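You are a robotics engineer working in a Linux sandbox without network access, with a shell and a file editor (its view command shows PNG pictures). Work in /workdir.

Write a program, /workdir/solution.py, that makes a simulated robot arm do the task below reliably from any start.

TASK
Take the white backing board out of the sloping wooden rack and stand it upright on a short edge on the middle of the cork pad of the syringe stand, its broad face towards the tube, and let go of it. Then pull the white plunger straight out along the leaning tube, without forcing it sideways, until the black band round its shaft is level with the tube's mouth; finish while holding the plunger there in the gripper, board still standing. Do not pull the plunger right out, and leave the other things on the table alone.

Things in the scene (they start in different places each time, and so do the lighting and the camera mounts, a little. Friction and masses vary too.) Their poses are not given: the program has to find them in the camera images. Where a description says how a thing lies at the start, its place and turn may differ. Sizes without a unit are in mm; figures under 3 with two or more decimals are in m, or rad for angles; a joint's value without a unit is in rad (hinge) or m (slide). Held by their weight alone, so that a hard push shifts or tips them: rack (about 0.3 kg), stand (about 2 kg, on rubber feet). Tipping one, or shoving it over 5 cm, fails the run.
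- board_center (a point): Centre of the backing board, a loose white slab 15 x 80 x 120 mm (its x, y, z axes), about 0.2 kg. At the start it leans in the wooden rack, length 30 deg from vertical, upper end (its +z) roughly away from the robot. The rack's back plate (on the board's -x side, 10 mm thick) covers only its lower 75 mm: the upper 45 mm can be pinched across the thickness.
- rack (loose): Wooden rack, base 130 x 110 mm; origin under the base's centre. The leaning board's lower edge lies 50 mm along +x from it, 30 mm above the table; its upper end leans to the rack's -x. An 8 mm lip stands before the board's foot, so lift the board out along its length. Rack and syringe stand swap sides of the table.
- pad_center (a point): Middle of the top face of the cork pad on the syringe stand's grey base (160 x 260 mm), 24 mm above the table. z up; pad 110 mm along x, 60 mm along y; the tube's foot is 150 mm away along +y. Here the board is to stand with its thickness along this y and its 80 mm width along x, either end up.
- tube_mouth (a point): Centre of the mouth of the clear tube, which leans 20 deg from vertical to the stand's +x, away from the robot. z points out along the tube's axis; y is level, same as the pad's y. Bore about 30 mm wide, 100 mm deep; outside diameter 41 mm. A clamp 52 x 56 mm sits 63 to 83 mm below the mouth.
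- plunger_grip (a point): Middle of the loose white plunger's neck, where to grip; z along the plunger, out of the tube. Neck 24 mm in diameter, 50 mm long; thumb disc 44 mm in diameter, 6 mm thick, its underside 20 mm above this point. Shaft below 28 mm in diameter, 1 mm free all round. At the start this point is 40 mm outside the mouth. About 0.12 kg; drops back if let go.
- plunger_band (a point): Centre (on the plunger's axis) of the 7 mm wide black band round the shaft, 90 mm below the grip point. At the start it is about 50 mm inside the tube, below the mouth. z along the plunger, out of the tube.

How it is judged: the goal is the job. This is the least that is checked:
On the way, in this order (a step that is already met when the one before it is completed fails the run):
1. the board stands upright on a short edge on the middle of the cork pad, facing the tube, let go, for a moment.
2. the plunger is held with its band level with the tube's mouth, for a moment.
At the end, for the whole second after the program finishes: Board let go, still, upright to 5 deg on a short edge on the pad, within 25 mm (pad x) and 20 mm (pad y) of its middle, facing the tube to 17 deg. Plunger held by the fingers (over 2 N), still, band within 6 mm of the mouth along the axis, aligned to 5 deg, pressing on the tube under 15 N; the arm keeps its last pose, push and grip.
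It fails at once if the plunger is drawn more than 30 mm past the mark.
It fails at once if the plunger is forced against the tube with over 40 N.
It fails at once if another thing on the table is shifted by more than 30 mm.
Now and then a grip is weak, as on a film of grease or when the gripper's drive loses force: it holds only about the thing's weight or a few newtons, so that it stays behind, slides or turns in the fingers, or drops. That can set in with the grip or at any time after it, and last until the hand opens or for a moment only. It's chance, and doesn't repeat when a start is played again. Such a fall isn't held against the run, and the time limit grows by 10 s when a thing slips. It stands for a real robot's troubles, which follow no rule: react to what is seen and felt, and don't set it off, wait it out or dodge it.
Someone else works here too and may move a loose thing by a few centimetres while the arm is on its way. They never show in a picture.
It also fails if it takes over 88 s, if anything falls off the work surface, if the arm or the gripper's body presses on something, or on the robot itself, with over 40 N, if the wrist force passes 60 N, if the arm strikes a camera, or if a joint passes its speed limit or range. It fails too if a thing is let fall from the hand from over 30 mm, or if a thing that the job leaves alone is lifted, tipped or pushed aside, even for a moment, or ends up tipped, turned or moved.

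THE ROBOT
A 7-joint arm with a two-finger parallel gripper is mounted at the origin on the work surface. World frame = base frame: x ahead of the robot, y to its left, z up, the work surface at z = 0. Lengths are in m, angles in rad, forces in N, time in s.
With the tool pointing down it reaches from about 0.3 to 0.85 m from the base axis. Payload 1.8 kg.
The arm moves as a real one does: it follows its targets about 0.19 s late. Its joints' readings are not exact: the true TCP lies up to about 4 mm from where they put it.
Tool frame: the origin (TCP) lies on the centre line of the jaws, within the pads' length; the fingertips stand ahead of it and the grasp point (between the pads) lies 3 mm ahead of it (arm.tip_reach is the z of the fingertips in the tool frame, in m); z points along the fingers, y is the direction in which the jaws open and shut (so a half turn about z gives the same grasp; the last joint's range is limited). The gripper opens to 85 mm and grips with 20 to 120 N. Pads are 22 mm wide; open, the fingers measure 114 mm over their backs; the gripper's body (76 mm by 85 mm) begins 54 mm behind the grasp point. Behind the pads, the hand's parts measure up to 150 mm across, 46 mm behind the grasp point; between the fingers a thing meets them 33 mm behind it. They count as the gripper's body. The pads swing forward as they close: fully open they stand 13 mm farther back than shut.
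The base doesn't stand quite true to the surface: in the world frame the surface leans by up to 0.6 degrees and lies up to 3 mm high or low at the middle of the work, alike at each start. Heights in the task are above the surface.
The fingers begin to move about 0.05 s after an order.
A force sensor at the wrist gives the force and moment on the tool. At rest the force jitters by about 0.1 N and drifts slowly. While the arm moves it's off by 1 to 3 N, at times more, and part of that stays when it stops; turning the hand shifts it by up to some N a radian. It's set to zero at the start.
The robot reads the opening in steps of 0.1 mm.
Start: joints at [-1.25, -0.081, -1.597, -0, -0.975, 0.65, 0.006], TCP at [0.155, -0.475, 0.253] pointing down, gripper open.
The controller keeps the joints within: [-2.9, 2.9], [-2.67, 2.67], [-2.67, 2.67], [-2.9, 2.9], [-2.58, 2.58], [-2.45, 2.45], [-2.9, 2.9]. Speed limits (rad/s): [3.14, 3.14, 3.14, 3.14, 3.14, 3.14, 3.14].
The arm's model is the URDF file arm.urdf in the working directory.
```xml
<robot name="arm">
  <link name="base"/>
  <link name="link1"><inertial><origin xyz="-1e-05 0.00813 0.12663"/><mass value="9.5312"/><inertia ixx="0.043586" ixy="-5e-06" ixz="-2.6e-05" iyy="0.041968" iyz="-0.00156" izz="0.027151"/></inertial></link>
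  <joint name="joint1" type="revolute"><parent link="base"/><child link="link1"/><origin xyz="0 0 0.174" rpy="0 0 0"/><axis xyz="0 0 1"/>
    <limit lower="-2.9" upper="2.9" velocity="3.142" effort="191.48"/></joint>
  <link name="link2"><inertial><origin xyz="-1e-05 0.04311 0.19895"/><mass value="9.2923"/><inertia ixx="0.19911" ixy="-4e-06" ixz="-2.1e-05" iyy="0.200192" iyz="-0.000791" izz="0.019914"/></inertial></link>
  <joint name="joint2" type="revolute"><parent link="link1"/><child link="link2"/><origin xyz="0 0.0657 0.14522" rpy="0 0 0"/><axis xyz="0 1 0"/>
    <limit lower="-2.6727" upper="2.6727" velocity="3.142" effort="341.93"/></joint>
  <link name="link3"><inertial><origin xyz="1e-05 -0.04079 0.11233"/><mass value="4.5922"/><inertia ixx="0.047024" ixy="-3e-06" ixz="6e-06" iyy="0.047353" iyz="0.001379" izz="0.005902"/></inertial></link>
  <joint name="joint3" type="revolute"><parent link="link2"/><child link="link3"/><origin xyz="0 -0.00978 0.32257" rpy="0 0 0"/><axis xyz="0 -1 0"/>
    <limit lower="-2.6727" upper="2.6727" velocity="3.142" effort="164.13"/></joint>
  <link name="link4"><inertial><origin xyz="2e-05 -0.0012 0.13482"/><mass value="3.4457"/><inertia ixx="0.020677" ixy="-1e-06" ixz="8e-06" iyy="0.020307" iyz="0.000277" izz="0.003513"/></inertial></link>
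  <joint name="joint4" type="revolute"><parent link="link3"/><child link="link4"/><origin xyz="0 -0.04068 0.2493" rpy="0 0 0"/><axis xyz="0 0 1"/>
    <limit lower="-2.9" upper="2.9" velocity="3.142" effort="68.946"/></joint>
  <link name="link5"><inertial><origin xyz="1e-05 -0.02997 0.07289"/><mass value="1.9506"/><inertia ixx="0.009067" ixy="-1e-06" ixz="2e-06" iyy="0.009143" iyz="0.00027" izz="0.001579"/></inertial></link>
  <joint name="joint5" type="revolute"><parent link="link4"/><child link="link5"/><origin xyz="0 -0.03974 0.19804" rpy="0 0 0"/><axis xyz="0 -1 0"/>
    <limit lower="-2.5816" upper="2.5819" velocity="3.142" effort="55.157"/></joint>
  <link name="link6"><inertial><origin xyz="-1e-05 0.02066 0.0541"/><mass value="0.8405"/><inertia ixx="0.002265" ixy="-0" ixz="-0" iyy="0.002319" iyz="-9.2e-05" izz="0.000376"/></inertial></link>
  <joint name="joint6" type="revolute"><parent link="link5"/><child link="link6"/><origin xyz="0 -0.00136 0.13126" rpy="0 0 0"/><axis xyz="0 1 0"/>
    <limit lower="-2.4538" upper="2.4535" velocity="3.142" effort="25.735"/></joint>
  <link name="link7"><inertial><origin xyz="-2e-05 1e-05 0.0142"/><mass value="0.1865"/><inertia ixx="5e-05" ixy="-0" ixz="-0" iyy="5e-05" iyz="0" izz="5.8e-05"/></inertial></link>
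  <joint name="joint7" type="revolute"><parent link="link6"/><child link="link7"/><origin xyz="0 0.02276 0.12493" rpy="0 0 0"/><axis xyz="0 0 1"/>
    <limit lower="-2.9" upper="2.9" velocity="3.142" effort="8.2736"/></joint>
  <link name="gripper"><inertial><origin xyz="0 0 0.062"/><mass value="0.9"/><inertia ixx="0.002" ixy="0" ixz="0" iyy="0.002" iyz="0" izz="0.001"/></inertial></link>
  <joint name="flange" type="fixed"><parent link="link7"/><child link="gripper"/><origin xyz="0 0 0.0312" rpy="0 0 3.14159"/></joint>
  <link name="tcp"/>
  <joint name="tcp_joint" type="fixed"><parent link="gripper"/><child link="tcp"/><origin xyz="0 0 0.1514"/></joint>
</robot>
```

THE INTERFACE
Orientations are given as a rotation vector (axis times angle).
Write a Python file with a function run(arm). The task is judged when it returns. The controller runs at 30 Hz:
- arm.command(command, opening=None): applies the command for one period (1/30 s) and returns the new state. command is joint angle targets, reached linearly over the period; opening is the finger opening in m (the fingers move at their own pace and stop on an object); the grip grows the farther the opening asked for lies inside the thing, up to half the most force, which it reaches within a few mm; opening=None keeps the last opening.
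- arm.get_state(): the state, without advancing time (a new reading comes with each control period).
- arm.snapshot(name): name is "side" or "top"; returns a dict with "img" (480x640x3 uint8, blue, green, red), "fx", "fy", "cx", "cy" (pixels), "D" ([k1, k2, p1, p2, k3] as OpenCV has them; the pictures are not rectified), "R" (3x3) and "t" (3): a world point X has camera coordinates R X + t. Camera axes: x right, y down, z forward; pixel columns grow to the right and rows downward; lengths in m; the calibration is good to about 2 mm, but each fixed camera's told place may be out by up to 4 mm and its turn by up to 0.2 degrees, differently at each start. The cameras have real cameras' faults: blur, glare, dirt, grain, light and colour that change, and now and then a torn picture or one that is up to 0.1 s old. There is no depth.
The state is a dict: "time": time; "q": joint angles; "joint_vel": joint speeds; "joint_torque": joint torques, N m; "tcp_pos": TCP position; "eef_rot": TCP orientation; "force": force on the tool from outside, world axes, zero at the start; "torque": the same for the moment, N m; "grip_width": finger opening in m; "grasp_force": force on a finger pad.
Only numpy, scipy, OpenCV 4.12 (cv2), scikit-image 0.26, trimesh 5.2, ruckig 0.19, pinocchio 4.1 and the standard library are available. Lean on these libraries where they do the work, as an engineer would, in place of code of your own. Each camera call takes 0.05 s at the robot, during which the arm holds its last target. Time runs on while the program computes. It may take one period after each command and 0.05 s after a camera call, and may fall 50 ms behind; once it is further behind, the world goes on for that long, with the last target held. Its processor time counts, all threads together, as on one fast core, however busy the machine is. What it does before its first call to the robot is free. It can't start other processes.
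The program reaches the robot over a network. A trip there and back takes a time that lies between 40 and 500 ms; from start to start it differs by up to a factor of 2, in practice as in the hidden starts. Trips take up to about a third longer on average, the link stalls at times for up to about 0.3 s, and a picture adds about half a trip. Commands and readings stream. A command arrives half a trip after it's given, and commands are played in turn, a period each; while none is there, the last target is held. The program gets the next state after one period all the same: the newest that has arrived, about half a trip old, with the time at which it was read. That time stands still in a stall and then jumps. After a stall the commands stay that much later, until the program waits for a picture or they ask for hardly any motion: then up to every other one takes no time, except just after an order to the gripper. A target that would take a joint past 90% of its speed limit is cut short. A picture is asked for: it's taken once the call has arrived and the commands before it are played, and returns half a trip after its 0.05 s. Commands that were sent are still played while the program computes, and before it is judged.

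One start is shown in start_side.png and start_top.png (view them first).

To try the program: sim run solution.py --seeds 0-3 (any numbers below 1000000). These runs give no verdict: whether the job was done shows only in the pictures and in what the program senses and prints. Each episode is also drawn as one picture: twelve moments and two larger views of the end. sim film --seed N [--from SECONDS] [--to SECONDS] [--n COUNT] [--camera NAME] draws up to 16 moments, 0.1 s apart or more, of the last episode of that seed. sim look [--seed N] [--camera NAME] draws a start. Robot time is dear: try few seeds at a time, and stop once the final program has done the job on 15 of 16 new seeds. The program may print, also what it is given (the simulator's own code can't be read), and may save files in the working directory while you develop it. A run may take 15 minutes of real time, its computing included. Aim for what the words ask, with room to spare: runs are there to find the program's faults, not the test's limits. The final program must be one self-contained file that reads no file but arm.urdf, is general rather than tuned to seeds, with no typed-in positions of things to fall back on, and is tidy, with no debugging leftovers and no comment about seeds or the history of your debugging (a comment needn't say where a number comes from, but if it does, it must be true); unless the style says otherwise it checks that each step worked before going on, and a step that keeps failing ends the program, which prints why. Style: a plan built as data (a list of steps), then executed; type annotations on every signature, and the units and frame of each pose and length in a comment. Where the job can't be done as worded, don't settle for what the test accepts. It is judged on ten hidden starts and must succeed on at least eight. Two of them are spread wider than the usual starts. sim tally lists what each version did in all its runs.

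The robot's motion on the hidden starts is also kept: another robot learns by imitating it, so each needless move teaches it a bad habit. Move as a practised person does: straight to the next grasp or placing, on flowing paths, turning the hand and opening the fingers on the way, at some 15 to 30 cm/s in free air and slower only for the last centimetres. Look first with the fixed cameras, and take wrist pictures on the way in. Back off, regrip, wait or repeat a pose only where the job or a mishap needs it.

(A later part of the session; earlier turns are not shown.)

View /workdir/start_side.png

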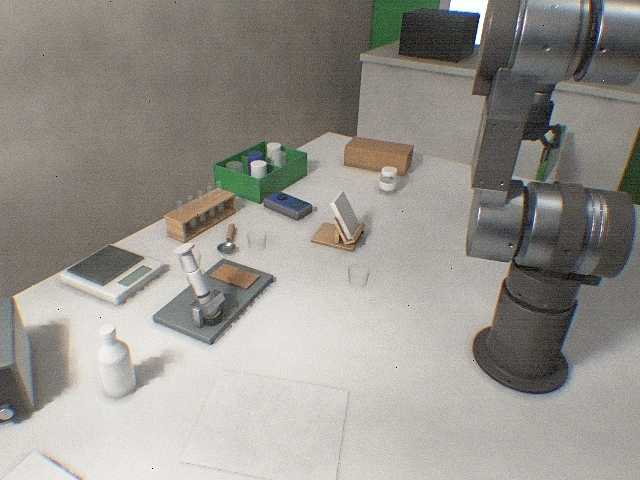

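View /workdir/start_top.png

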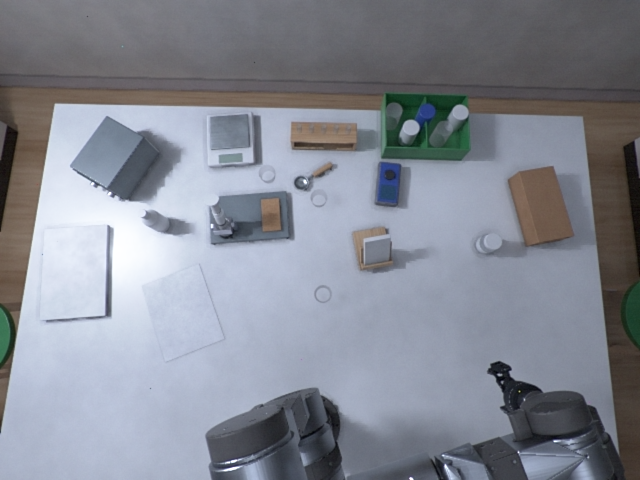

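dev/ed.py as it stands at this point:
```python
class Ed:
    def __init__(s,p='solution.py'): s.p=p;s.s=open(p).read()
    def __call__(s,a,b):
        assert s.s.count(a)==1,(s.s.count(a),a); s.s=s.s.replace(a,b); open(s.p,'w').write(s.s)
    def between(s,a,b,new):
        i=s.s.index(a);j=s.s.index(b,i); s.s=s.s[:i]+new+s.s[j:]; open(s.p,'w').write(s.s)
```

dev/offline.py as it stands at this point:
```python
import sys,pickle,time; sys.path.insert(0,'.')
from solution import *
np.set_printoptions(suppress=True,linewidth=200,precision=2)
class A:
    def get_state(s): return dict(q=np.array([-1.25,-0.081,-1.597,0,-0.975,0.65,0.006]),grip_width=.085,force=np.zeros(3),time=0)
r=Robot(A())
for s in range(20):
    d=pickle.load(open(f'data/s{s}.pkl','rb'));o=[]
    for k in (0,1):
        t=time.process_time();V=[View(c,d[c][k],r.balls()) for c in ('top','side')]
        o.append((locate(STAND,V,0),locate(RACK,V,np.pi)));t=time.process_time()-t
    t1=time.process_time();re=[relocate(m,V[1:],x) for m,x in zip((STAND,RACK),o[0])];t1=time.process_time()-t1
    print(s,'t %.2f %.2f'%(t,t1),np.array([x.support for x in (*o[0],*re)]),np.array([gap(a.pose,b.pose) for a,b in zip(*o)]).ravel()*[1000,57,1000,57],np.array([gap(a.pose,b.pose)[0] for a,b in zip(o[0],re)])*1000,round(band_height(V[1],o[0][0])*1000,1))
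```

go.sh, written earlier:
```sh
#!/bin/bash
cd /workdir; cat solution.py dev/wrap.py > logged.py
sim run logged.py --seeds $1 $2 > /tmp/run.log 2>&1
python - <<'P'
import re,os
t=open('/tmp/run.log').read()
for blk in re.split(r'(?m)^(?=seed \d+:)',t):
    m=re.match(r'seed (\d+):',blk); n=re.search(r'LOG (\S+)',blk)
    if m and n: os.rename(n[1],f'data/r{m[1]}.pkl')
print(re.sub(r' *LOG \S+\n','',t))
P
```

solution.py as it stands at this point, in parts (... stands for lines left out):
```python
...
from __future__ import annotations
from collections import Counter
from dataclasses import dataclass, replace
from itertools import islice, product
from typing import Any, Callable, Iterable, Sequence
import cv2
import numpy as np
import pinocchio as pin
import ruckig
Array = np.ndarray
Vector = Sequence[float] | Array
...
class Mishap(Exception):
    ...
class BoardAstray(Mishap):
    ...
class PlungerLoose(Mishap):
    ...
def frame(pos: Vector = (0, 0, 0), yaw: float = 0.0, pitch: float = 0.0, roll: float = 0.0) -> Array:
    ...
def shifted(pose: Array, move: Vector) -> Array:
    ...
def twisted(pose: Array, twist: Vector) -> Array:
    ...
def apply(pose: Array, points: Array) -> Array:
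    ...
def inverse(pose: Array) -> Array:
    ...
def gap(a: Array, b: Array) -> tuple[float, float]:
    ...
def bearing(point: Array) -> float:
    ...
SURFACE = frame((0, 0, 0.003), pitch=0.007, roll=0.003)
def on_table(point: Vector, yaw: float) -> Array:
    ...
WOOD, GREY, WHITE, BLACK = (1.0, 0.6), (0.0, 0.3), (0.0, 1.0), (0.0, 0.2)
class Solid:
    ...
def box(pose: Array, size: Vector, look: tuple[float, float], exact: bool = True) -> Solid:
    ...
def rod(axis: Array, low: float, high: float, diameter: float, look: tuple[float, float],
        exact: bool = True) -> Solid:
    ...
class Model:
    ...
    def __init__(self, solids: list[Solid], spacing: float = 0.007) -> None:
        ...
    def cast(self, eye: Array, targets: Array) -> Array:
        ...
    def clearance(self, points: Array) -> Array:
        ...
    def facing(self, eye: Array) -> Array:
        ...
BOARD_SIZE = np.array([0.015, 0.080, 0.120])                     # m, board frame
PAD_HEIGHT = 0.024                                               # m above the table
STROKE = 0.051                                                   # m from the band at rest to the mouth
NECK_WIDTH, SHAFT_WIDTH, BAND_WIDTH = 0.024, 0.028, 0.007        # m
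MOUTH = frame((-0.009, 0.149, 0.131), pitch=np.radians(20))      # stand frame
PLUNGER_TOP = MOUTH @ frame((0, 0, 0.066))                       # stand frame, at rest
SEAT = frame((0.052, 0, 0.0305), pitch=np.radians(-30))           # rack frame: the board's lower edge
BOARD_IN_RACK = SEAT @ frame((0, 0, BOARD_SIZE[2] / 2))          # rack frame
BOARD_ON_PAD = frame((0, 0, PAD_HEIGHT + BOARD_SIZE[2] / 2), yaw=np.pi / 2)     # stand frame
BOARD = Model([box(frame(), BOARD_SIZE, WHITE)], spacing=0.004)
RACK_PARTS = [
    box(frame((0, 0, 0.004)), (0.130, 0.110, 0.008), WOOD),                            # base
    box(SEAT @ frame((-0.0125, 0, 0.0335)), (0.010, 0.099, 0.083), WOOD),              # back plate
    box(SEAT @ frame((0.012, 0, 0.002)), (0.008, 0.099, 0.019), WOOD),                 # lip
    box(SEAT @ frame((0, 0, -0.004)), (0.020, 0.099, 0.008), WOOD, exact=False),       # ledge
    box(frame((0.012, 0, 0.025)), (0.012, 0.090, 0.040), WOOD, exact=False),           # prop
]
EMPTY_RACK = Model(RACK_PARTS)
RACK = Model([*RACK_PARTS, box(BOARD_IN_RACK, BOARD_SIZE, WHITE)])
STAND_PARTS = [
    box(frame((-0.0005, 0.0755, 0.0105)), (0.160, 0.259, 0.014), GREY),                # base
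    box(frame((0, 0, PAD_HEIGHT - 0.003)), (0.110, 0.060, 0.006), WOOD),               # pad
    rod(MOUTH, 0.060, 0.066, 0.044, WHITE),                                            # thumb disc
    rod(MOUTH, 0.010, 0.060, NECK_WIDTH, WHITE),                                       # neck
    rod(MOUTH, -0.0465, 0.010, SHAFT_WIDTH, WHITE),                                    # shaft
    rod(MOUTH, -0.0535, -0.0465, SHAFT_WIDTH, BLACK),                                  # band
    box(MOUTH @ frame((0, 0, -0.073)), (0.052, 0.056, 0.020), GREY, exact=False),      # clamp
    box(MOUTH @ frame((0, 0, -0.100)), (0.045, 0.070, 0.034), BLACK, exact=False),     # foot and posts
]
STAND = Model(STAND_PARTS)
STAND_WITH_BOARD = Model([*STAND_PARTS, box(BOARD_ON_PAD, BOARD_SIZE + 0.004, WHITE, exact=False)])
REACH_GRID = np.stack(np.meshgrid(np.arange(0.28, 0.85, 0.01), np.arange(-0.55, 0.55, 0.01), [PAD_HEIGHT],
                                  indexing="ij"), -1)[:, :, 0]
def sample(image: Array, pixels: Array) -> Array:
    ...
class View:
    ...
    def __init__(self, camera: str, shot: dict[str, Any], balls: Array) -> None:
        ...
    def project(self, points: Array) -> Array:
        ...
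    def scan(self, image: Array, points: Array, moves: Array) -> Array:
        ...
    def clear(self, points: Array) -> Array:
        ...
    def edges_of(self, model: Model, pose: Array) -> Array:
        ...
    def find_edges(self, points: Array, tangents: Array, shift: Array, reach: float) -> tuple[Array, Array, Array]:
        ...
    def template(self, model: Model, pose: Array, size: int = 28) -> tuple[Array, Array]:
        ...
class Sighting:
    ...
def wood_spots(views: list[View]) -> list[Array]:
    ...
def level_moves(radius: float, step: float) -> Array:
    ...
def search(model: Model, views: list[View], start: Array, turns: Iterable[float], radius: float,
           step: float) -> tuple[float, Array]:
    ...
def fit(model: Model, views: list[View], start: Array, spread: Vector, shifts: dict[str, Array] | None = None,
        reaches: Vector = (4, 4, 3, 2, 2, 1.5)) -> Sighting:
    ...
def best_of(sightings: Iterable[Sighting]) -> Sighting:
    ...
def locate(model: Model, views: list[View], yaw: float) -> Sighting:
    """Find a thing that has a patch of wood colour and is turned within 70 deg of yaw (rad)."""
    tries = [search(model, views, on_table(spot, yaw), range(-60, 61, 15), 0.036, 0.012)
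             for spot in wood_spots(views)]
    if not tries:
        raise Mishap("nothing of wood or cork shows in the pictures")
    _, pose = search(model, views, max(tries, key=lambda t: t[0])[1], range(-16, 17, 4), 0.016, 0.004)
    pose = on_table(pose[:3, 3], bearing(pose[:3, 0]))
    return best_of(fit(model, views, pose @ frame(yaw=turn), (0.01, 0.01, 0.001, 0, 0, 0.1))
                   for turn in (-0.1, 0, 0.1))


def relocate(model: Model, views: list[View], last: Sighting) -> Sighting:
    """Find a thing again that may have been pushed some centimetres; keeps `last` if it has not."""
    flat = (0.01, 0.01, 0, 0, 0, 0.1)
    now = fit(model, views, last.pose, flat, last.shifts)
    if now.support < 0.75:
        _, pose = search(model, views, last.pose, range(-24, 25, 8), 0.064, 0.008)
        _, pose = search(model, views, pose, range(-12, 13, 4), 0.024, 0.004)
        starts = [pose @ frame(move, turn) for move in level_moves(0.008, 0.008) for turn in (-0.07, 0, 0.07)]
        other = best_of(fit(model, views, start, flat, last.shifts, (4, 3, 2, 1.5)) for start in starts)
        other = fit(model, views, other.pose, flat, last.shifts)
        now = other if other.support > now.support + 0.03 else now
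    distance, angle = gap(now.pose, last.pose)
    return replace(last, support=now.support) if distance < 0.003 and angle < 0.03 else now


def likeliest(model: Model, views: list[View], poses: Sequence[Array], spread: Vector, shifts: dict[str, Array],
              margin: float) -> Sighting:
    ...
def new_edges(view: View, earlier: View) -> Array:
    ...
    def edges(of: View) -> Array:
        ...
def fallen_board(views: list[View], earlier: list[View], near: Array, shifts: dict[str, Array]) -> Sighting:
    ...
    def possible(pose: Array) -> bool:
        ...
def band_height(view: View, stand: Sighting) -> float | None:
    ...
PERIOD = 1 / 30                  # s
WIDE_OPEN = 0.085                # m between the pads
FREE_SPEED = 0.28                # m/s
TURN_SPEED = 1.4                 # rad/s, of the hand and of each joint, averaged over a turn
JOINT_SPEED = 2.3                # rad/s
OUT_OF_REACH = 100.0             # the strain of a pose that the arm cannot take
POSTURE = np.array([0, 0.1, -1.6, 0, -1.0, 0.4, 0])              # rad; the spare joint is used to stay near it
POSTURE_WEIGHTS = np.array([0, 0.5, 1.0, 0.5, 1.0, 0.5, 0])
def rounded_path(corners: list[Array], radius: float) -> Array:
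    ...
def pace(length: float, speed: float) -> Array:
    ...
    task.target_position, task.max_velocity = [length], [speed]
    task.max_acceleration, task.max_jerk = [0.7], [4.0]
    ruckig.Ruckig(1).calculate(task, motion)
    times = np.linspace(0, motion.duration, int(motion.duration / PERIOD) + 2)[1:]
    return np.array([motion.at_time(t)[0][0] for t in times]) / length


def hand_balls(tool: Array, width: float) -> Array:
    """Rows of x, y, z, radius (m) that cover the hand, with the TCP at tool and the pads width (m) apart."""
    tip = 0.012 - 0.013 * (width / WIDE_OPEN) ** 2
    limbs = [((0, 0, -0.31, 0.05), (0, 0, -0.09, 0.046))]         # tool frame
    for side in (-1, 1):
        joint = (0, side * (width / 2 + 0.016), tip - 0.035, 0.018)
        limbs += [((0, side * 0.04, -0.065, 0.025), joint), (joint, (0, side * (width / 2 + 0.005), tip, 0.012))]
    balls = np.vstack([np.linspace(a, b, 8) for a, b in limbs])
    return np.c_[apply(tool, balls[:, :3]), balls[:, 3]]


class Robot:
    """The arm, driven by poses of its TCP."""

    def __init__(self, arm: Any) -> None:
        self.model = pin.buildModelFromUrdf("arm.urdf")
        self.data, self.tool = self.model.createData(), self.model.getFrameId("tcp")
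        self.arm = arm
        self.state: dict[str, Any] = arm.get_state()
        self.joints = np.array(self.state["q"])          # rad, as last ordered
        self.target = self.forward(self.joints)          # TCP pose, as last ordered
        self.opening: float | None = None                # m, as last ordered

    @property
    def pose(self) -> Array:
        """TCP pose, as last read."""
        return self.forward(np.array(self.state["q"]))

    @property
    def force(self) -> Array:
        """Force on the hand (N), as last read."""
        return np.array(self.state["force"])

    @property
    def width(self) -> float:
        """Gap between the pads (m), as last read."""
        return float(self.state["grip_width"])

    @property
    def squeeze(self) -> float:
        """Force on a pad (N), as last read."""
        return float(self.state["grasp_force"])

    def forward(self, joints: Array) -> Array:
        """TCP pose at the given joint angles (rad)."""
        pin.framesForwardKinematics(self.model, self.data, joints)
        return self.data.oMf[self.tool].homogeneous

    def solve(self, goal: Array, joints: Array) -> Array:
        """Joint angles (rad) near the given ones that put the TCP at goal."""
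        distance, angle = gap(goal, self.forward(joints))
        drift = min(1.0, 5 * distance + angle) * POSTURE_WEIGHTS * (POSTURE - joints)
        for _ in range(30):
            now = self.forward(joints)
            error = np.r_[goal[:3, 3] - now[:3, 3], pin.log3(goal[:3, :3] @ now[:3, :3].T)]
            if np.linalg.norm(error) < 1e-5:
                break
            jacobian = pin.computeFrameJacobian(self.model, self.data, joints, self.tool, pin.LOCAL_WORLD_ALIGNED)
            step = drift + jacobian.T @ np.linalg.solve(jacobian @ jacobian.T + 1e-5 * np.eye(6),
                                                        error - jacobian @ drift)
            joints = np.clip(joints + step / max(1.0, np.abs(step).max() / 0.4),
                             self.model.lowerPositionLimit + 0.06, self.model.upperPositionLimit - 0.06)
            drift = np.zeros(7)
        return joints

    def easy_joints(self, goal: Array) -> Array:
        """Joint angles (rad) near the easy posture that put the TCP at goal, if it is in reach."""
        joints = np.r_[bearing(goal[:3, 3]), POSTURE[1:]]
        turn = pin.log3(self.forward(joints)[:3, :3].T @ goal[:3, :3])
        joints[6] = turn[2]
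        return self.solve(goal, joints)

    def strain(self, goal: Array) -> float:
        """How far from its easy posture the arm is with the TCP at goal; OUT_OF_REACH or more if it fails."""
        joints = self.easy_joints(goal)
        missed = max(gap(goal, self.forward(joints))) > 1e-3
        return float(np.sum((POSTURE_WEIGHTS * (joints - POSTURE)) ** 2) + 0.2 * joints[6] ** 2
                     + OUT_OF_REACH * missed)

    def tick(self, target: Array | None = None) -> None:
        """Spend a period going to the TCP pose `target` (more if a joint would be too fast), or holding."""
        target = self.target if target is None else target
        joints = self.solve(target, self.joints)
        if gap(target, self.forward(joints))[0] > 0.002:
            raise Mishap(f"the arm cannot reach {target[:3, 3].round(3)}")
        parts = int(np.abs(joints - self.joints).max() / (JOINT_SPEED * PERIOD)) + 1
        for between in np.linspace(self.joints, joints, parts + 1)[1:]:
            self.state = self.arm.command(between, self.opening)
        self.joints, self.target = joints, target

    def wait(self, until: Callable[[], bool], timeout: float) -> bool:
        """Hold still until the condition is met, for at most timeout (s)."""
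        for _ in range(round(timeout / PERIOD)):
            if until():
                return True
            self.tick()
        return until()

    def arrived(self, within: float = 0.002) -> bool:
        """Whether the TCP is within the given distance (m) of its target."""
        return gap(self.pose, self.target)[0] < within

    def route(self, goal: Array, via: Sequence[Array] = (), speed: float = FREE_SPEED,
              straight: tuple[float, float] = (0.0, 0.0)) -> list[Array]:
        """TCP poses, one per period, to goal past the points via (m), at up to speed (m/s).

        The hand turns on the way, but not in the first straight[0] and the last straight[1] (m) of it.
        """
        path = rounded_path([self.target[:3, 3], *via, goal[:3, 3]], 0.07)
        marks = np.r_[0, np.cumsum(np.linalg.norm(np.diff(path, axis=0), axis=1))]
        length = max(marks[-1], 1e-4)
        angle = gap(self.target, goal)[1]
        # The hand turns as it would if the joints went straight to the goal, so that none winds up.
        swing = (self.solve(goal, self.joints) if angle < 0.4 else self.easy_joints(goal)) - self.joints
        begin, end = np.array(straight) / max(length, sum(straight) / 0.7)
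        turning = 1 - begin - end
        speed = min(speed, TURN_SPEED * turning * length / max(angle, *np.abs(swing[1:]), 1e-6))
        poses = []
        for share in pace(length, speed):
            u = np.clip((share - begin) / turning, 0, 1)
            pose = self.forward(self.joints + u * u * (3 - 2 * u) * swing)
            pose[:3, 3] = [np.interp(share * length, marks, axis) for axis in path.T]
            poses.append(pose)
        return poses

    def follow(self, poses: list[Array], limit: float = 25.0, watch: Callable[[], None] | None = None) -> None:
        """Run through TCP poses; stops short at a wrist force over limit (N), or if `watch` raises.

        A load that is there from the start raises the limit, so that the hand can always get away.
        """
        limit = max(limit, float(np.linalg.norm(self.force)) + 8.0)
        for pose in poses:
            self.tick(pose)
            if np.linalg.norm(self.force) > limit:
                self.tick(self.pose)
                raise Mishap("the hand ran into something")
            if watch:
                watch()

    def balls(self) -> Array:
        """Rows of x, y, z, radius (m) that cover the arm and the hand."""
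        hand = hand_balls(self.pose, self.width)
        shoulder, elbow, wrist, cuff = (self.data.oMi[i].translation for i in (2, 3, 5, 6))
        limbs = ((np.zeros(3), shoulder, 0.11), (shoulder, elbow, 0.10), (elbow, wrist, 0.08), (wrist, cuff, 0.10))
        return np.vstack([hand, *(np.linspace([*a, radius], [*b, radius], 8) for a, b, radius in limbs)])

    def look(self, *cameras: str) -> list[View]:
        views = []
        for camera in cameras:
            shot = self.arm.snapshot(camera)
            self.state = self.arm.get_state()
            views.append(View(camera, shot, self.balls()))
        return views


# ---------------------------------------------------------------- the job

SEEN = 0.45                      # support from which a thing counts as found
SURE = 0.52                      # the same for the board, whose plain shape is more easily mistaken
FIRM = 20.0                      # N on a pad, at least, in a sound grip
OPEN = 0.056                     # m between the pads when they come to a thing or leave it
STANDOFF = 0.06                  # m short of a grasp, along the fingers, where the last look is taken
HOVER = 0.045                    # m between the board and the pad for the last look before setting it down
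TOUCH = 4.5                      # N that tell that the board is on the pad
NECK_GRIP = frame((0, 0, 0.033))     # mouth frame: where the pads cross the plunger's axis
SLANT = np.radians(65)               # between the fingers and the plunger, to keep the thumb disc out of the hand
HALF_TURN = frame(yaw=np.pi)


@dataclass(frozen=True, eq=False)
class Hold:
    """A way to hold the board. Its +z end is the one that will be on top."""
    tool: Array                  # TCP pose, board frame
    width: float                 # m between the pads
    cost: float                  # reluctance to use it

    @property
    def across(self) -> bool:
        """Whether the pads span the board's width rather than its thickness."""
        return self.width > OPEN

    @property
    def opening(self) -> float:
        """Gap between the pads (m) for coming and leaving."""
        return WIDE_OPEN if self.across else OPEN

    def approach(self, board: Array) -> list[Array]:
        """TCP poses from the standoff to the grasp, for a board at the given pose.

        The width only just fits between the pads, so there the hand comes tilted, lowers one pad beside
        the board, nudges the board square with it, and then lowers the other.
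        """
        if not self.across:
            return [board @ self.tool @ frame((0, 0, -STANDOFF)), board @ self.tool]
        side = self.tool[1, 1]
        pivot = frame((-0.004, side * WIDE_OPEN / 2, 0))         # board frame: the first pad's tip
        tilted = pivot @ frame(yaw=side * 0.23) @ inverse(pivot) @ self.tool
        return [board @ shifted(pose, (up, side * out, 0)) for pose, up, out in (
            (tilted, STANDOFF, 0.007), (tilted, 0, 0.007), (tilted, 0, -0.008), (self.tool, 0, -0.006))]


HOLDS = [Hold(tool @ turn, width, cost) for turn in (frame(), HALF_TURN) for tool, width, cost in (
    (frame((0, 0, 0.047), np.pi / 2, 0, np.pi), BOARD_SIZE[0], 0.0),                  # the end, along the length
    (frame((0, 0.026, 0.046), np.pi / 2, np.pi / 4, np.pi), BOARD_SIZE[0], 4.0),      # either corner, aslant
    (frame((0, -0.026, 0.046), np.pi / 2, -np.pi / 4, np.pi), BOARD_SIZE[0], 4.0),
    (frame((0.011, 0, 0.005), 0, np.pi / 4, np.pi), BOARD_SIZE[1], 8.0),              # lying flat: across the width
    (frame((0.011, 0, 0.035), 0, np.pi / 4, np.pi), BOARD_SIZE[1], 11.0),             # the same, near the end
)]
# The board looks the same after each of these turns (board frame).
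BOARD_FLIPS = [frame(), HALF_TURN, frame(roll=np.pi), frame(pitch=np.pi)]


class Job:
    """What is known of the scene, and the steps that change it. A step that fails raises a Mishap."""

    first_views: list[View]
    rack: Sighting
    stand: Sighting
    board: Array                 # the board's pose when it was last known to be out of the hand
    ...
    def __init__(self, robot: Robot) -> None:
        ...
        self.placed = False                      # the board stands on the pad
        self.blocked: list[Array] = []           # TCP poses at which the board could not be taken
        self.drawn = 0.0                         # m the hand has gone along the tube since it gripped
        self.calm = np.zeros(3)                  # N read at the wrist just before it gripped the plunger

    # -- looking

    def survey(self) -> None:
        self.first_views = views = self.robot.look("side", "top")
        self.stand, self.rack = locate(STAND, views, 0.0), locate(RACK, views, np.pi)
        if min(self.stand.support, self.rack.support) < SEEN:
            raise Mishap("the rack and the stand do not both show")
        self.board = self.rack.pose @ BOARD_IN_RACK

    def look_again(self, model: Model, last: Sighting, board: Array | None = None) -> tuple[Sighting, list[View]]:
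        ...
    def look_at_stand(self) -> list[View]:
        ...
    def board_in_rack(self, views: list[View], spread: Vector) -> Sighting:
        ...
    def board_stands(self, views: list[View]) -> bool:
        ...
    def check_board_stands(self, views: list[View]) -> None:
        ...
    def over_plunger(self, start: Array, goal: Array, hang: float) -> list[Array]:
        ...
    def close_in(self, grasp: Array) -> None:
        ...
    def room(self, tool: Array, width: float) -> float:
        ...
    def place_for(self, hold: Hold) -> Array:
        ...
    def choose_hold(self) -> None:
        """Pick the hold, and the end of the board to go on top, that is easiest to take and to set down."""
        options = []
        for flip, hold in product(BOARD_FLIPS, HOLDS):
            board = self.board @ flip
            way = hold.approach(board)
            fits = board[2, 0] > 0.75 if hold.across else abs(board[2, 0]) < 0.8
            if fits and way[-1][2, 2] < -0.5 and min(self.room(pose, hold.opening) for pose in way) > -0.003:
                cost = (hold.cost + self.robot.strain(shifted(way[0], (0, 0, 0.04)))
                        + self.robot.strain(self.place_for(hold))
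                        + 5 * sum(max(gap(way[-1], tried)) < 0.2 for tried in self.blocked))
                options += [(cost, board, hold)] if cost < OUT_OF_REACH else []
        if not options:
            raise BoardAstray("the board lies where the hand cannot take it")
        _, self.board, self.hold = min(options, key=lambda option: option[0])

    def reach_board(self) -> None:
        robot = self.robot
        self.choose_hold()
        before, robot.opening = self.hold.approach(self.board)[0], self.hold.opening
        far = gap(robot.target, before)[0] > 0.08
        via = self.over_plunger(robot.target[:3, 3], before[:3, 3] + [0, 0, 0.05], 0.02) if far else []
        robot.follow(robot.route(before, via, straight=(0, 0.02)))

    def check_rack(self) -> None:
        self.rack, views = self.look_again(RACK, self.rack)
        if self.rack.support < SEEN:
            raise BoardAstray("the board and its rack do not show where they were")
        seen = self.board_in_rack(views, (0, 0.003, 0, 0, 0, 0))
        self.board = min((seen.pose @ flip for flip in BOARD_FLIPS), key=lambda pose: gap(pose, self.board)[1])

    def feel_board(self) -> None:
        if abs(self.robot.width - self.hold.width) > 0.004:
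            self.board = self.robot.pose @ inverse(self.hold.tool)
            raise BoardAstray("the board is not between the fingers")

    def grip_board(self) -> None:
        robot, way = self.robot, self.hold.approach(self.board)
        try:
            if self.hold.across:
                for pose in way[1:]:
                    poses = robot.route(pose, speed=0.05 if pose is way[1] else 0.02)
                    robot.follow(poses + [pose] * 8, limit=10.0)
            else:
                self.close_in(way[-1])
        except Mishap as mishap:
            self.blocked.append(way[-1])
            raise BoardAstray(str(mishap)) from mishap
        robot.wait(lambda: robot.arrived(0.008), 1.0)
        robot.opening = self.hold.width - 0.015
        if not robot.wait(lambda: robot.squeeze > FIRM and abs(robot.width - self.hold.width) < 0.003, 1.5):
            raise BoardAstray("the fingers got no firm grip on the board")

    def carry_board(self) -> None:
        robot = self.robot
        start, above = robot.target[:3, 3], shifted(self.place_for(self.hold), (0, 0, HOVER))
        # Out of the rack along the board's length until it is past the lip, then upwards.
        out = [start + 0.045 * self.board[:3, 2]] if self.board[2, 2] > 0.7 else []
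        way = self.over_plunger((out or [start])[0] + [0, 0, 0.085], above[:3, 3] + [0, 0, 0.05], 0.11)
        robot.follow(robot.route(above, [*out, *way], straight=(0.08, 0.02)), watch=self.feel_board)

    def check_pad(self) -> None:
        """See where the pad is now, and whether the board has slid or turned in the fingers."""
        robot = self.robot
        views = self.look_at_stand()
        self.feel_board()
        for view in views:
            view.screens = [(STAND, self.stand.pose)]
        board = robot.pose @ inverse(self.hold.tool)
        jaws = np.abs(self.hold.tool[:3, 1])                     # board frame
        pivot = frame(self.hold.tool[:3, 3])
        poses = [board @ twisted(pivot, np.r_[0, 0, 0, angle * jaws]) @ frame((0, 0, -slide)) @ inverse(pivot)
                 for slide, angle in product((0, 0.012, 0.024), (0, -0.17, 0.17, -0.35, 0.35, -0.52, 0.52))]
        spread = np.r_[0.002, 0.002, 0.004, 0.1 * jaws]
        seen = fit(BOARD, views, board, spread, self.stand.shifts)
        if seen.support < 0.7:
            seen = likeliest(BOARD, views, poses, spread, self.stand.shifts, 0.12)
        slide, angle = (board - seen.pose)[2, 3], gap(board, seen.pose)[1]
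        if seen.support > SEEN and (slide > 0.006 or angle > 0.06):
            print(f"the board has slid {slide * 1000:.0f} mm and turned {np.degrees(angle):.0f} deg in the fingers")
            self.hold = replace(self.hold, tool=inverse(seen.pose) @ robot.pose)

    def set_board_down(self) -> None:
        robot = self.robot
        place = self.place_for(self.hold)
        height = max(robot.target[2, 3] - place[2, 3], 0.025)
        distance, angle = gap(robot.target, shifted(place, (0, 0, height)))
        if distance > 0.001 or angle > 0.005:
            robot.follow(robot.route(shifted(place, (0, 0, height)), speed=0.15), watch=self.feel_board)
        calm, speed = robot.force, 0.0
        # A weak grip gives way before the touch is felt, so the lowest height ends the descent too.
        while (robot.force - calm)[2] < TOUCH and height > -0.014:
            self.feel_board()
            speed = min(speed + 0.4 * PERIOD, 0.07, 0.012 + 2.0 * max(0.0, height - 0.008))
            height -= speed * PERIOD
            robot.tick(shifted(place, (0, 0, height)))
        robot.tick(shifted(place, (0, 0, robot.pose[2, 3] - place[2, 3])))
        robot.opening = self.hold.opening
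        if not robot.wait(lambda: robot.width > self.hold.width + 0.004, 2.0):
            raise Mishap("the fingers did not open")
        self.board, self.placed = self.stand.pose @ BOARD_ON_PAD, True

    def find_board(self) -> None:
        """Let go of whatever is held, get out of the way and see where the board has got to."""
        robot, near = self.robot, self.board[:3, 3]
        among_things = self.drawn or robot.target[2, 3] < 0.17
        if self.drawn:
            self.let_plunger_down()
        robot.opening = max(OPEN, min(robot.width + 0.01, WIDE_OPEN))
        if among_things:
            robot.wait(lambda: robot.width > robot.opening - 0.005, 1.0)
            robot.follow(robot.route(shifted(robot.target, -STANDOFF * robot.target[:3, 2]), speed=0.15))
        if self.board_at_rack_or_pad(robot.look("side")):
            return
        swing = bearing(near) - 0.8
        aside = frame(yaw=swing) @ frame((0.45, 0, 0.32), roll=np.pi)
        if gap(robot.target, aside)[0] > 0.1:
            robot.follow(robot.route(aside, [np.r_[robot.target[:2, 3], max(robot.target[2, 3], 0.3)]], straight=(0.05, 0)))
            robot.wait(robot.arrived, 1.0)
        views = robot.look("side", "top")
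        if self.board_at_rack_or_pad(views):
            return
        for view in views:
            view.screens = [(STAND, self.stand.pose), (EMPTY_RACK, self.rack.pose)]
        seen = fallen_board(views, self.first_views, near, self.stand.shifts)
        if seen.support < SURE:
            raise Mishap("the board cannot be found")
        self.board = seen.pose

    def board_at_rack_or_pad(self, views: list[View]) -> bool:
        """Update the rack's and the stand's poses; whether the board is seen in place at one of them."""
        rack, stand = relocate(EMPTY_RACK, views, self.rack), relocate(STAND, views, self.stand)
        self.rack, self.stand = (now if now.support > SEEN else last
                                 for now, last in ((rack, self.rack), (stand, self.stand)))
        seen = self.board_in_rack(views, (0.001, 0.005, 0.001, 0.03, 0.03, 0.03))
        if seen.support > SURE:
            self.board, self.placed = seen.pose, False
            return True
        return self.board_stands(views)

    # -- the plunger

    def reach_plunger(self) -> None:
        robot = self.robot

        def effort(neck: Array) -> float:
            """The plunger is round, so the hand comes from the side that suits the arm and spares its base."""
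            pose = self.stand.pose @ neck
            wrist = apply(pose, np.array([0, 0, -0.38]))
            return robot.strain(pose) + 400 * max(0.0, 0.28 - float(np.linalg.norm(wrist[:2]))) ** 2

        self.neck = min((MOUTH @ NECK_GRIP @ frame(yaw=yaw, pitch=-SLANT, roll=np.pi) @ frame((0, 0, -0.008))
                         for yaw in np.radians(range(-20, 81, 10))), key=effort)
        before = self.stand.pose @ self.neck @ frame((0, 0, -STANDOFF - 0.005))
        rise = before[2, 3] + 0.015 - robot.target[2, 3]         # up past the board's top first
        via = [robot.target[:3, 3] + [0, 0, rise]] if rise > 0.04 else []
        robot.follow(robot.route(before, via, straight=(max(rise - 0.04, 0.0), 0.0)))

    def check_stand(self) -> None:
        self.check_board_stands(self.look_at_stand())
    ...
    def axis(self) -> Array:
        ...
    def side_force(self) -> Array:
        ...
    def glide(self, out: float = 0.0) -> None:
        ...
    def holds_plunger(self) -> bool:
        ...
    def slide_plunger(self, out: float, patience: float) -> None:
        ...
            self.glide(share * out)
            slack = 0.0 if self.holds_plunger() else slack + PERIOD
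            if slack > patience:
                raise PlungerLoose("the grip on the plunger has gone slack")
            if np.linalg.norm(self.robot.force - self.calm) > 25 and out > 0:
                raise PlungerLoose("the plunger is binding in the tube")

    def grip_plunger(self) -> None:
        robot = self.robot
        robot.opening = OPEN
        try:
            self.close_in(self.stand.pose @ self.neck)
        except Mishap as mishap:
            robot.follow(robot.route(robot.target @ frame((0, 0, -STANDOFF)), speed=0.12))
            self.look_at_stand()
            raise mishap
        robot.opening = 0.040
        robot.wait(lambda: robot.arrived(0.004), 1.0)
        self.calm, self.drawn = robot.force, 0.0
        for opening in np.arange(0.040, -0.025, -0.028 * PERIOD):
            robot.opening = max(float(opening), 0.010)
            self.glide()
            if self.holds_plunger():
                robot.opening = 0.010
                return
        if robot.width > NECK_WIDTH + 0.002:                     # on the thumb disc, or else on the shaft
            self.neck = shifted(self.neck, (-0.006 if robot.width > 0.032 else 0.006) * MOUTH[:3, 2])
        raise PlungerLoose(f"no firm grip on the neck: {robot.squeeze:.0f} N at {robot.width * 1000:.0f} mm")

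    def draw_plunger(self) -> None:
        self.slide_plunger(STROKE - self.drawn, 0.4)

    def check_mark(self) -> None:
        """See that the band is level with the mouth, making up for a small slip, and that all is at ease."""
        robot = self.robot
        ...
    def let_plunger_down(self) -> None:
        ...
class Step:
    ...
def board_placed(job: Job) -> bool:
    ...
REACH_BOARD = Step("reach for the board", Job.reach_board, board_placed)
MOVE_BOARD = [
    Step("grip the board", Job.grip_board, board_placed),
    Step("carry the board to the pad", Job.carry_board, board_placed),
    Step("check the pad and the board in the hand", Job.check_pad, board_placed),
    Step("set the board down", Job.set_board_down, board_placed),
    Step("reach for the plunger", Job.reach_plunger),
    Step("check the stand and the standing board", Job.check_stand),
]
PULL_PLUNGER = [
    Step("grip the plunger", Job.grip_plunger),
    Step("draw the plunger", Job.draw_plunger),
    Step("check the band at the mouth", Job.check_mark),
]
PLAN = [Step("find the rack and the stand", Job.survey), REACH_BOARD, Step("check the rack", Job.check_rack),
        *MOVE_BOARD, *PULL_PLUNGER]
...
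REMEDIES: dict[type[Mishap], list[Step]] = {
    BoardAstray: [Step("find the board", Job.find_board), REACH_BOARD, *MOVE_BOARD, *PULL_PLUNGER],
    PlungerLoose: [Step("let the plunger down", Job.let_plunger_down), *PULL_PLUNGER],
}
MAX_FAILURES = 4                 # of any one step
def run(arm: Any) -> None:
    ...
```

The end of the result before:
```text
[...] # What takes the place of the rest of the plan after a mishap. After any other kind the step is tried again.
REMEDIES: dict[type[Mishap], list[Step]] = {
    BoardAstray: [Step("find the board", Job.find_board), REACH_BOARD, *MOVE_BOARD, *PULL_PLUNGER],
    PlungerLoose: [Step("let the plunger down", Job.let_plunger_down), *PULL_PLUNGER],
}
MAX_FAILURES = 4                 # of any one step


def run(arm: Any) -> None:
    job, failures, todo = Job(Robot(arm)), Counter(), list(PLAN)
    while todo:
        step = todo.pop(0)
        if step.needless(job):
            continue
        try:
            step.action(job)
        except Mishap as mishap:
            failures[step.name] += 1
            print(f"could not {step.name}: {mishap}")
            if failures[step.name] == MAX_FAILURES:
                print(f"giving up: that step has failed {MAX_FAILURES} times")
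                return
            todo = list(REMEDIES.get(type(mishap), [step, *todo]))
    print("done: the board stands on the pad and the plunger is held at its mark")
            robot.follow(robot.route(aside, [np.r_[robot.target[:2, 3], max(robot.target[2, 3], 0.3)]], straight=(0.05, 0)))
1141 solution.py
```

```bash
cd /workdir; python - <<'E'
import sys; sys.path.insert(0,'dev')
from ed import Ed
e=Ed()
e('''        via = [robot.target[:3, 3] + [0, 0, rise]] if rise > 0.04 else []
        robot.follow(robot.route(before, via, straight=(max(rise - 0.04, 0.0), 0.0)))
''','''        via = [robot.target[:3, 3] + [0, 0, rise]] if rise > 0.04 else []
        if gap(robot.target, before)[0] > 0.05:                  # swing in from behind, clear of the thumb disc
            via.append(apply(before, np.array([0, 0, -0.04])))
        robot.follow(robot.route(before, via, straight=(max(rise - 0.04, 0.0), 0.01)))
''')
e.between("    tries = [search(model, views, on_table(spot","def relocate",'''    guesses = [search(model, views, on_table(spot, yaw), range(-60, 61, 15), 0.036, 0.012)
               for spot in wood_spots(views)]
    best = Sighting(frame(), {}, 0.0)
    for _, guess in sorted(guesses, key=lambda guess: -guess[0]):
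        _, pose = search(model, views, guess, range(-16, 17, 4), 0.016, 0.004)
        starts = [on_table(pose[:3, 3], bearing(pose[:3, 0]) + turn) for turn in (-0.2, -0.1, 0, 0.1, 0.2)]
        best = best_of([best, *(fit(model, views, start, (0.01, 0.01, 0.001, 0, 0, 0.1)) for start in starts)])
        if best.support > 0.65:
            break
    return best


''')
e('''        self.rack, views = self.look_again(RACK, self.rack)
        if self.rack.support < SEEN:
            raise BoardAstray("the board and its rack do not show where they were")
''','''        """Take a last look before the grip, in case the rack or the board in it has been moved."""
        rack, views = self.look_again(RACK, self.rack)
        if rack.support < SEEN:
            raise BoardAstray("the board and its rack do not show where they were")
        self.rack = rack
''')
e('''def hand_balls(''','''def raised(point: Array, height: float) -> Array:
    """The point (m) `height` (m) higher; near the end of the arm's reach, also a little nearer the base."""
    radius = np.linalg.norm(point[:2])
    return np.r_[point[:2] * (1 - np.clip(radius - 0.70, 0, 0.04) / radius), point[2] + height]


def hand_balls(''')
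e("before[:3, 3] + [0, 0, 0.05], 0.02)","raised(before[:3, 3], 0.05), 0.02)")
e("(out or [start])[0] + [0, 0, 0.085], above[:3, 3] + [0, 0, 0.05], 0.11)","raised((out or [start])[0], 0.085), raised(above[:3, 3], 0.05), 0.11)")
e("self.robot.strain(shifted(way[0], (0, 0, 0.04)))\n                        + self","self.robot.strain(shifted(way[0], (0, 0, 0.015))) + self")
e("        if seen.support < 0.7:\n","        if seen.support < 0.75:\n")
e('''        swing = bearing(near) - 0.8
        aside = frame(yaw=swing) @''','''        aside = frame(yaw=bearing(near) - 0.8) @''')
e('''            robot.follow(robot.route(aside, [np.r_[robot.target[:2, 3], max(robot.target[2, 3], 0.3)]], straight=(0.05, 0)))
''','''            up = raised(robot.target[:3, 3], max(0.0, 0.3 - robot.target[2, 3]))
            robot.follow(robot.route(aside, [up], straight=(0.05, 0)))
''')
e("relocate(STAND, views, self.stand)\n","relocate(STAND, views, self.stand)\n") 
e("        except Mishap as mishap:\n            robot.follow(robot.route(robot.target @","        except Mishap:\n            robot.follow(robot.route(robot.target @")
e("            raise mishap\n","            raise\n")
e("    board: Array                 # the board's pose when it was last known to be out of the hand","    board: Array                 # the board's pose where it was last seen, put or lost")
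for sig,doc in (("survey(self) -> None","Find the stand, and the rack with the board in it, in both fixed cameras."),
 ("reach_board(self) -> None","Bring the hand, turned and opened to suit, to the standoff from the board."),
 ("grip_board(self) -> None","Close in on the board and grip it firmly."),
 ("carry_board(self) -> None","Bring the board upright over the pad, feeling all the way that it is still held."),
 ("set_board_down(self) -> None","Lower the board, slowing as it nears the pad, until the touch is felt; then let go."),
 ("reach_plunger(self) -> None","Leave the board and bring the hand to the standoff from the plunger's neck."),
 ("grip_plunger(self) -> None","Close slowly on the neck, letting it centre the hand."),
 ("draw_plunger(self) -> None","Pull by the distance from the band at rest to the mouth.")):
    e(f"    def {sig}:\n",f'    def {sig}:\n        """{doc}"""\n')
e=Ed('dev/wrap.py')
e("        act(job)\n","""        act(job)
        if FAULT and FAULT[0] == 'slid' and act.__name__ == 'check_rack':
            p = frame((0, 0, 0.047)); job.board = job.board @ frame((0, 0, FAULT[4])) @ p @ frame(roll=FAULT[5]) @ inverse(p)
""")
E
export OMP_NUM_THREADS=1; python dev/kin.py 300; python dev/offline.py | awk '{print $1,$3,$5,$6,$7,$8,$9,$10,$11,$12}' | column -c 200; dev/go.sh 3 "('slid',0,0,0,0.016,0.3)"; dev/go.sh 6 "('slid',0,0,0,0.02,0.0)"
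```

```text
135 reach_board the board lies where the hand cannot take it [ 0.65 -0.33] 0.7336341737868125 -0.44571949393571453 [0.5  0.31] 0.1854974000821335
244 reach_board the board lies where the hand cannot take it [ 0.69 -0.26] 0.7353106858708554 -0.3569699024567101 [0.39 0.3 ] 0.40680665601287286
v1..7 | q3min q3max q4 q7 wrist_r | hand-stand(board part, plunger reach) board-stand board-rack hand-board | T hold r
0 [ 0.47  0.41  0.5   0.18  0.19  0.32  0.41 -2.39 -1.44  0.03  0.41  0.26 23.45 21.54 15.87 -0.   12.14 12.8   0.    0.4 ]
5 [ 0.54  0.6   0.67  0.3   0.25  0.51  0.62 -2.33 -1.31  0.13  0.65  0.29 37.14 22.07 27.18 -0.   12.92 13.27  0.    0.44]
50 [ 0.81  1.49  1.76  0.82  0.41  1.67  1.55 -2.02 -0.84  0.45  1.48  0.39 62.91 34.87 45.    0.   13.33 14.82  0.    0.59]
95 [ 1.47  2.01  2.23  1.65  0.95  2.16  2.09 -1.77 -0.22  0.92  1.93  0.48 62.93 35.05 45.    0.   13.52 16.67  0.    0.72]
100 [ 1.61  2.13  2.3   1.9   1.2   2.3   2.17 -1.68 -0.05  0.99  2.03  0.5  75.25 35.05 45.    0.   13.9  17.27  4.    0.74]
corner holds at r [0.71 0.71 0.71 0.72 0.72 0.72 0.72 0.73 0.73 0.73 0.74]
seed 3: ran (17.02 s, 0.38 s of it while the program computed)
  peaks : {'wrist_N': 7.82, 'joint_speed': 0.64}
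    the board has slid 16 mm and turned 16 deg in the fingers
    done: the board stands on the pad and the plunger is held at its mark
seed 3 drawn, picture: /workdir/pics/film_44_3.png
1 run

seed 6: ran (22.77 s, 0.56 s of it while the program computed)
  peaks : {'wrist_N': 14.05, 'joint_speed': 0.61}
    the board has slid 13 mm and turned 1 deg in the fingers
    could not draw the plunger: the grip on the plunger has gone slack
    done: the board stands on the pad and the plunger is held at its mark
seed 6 drawn, picture: /workdir/pics/film_45_6.png
1 run

bash: column: command not found
```

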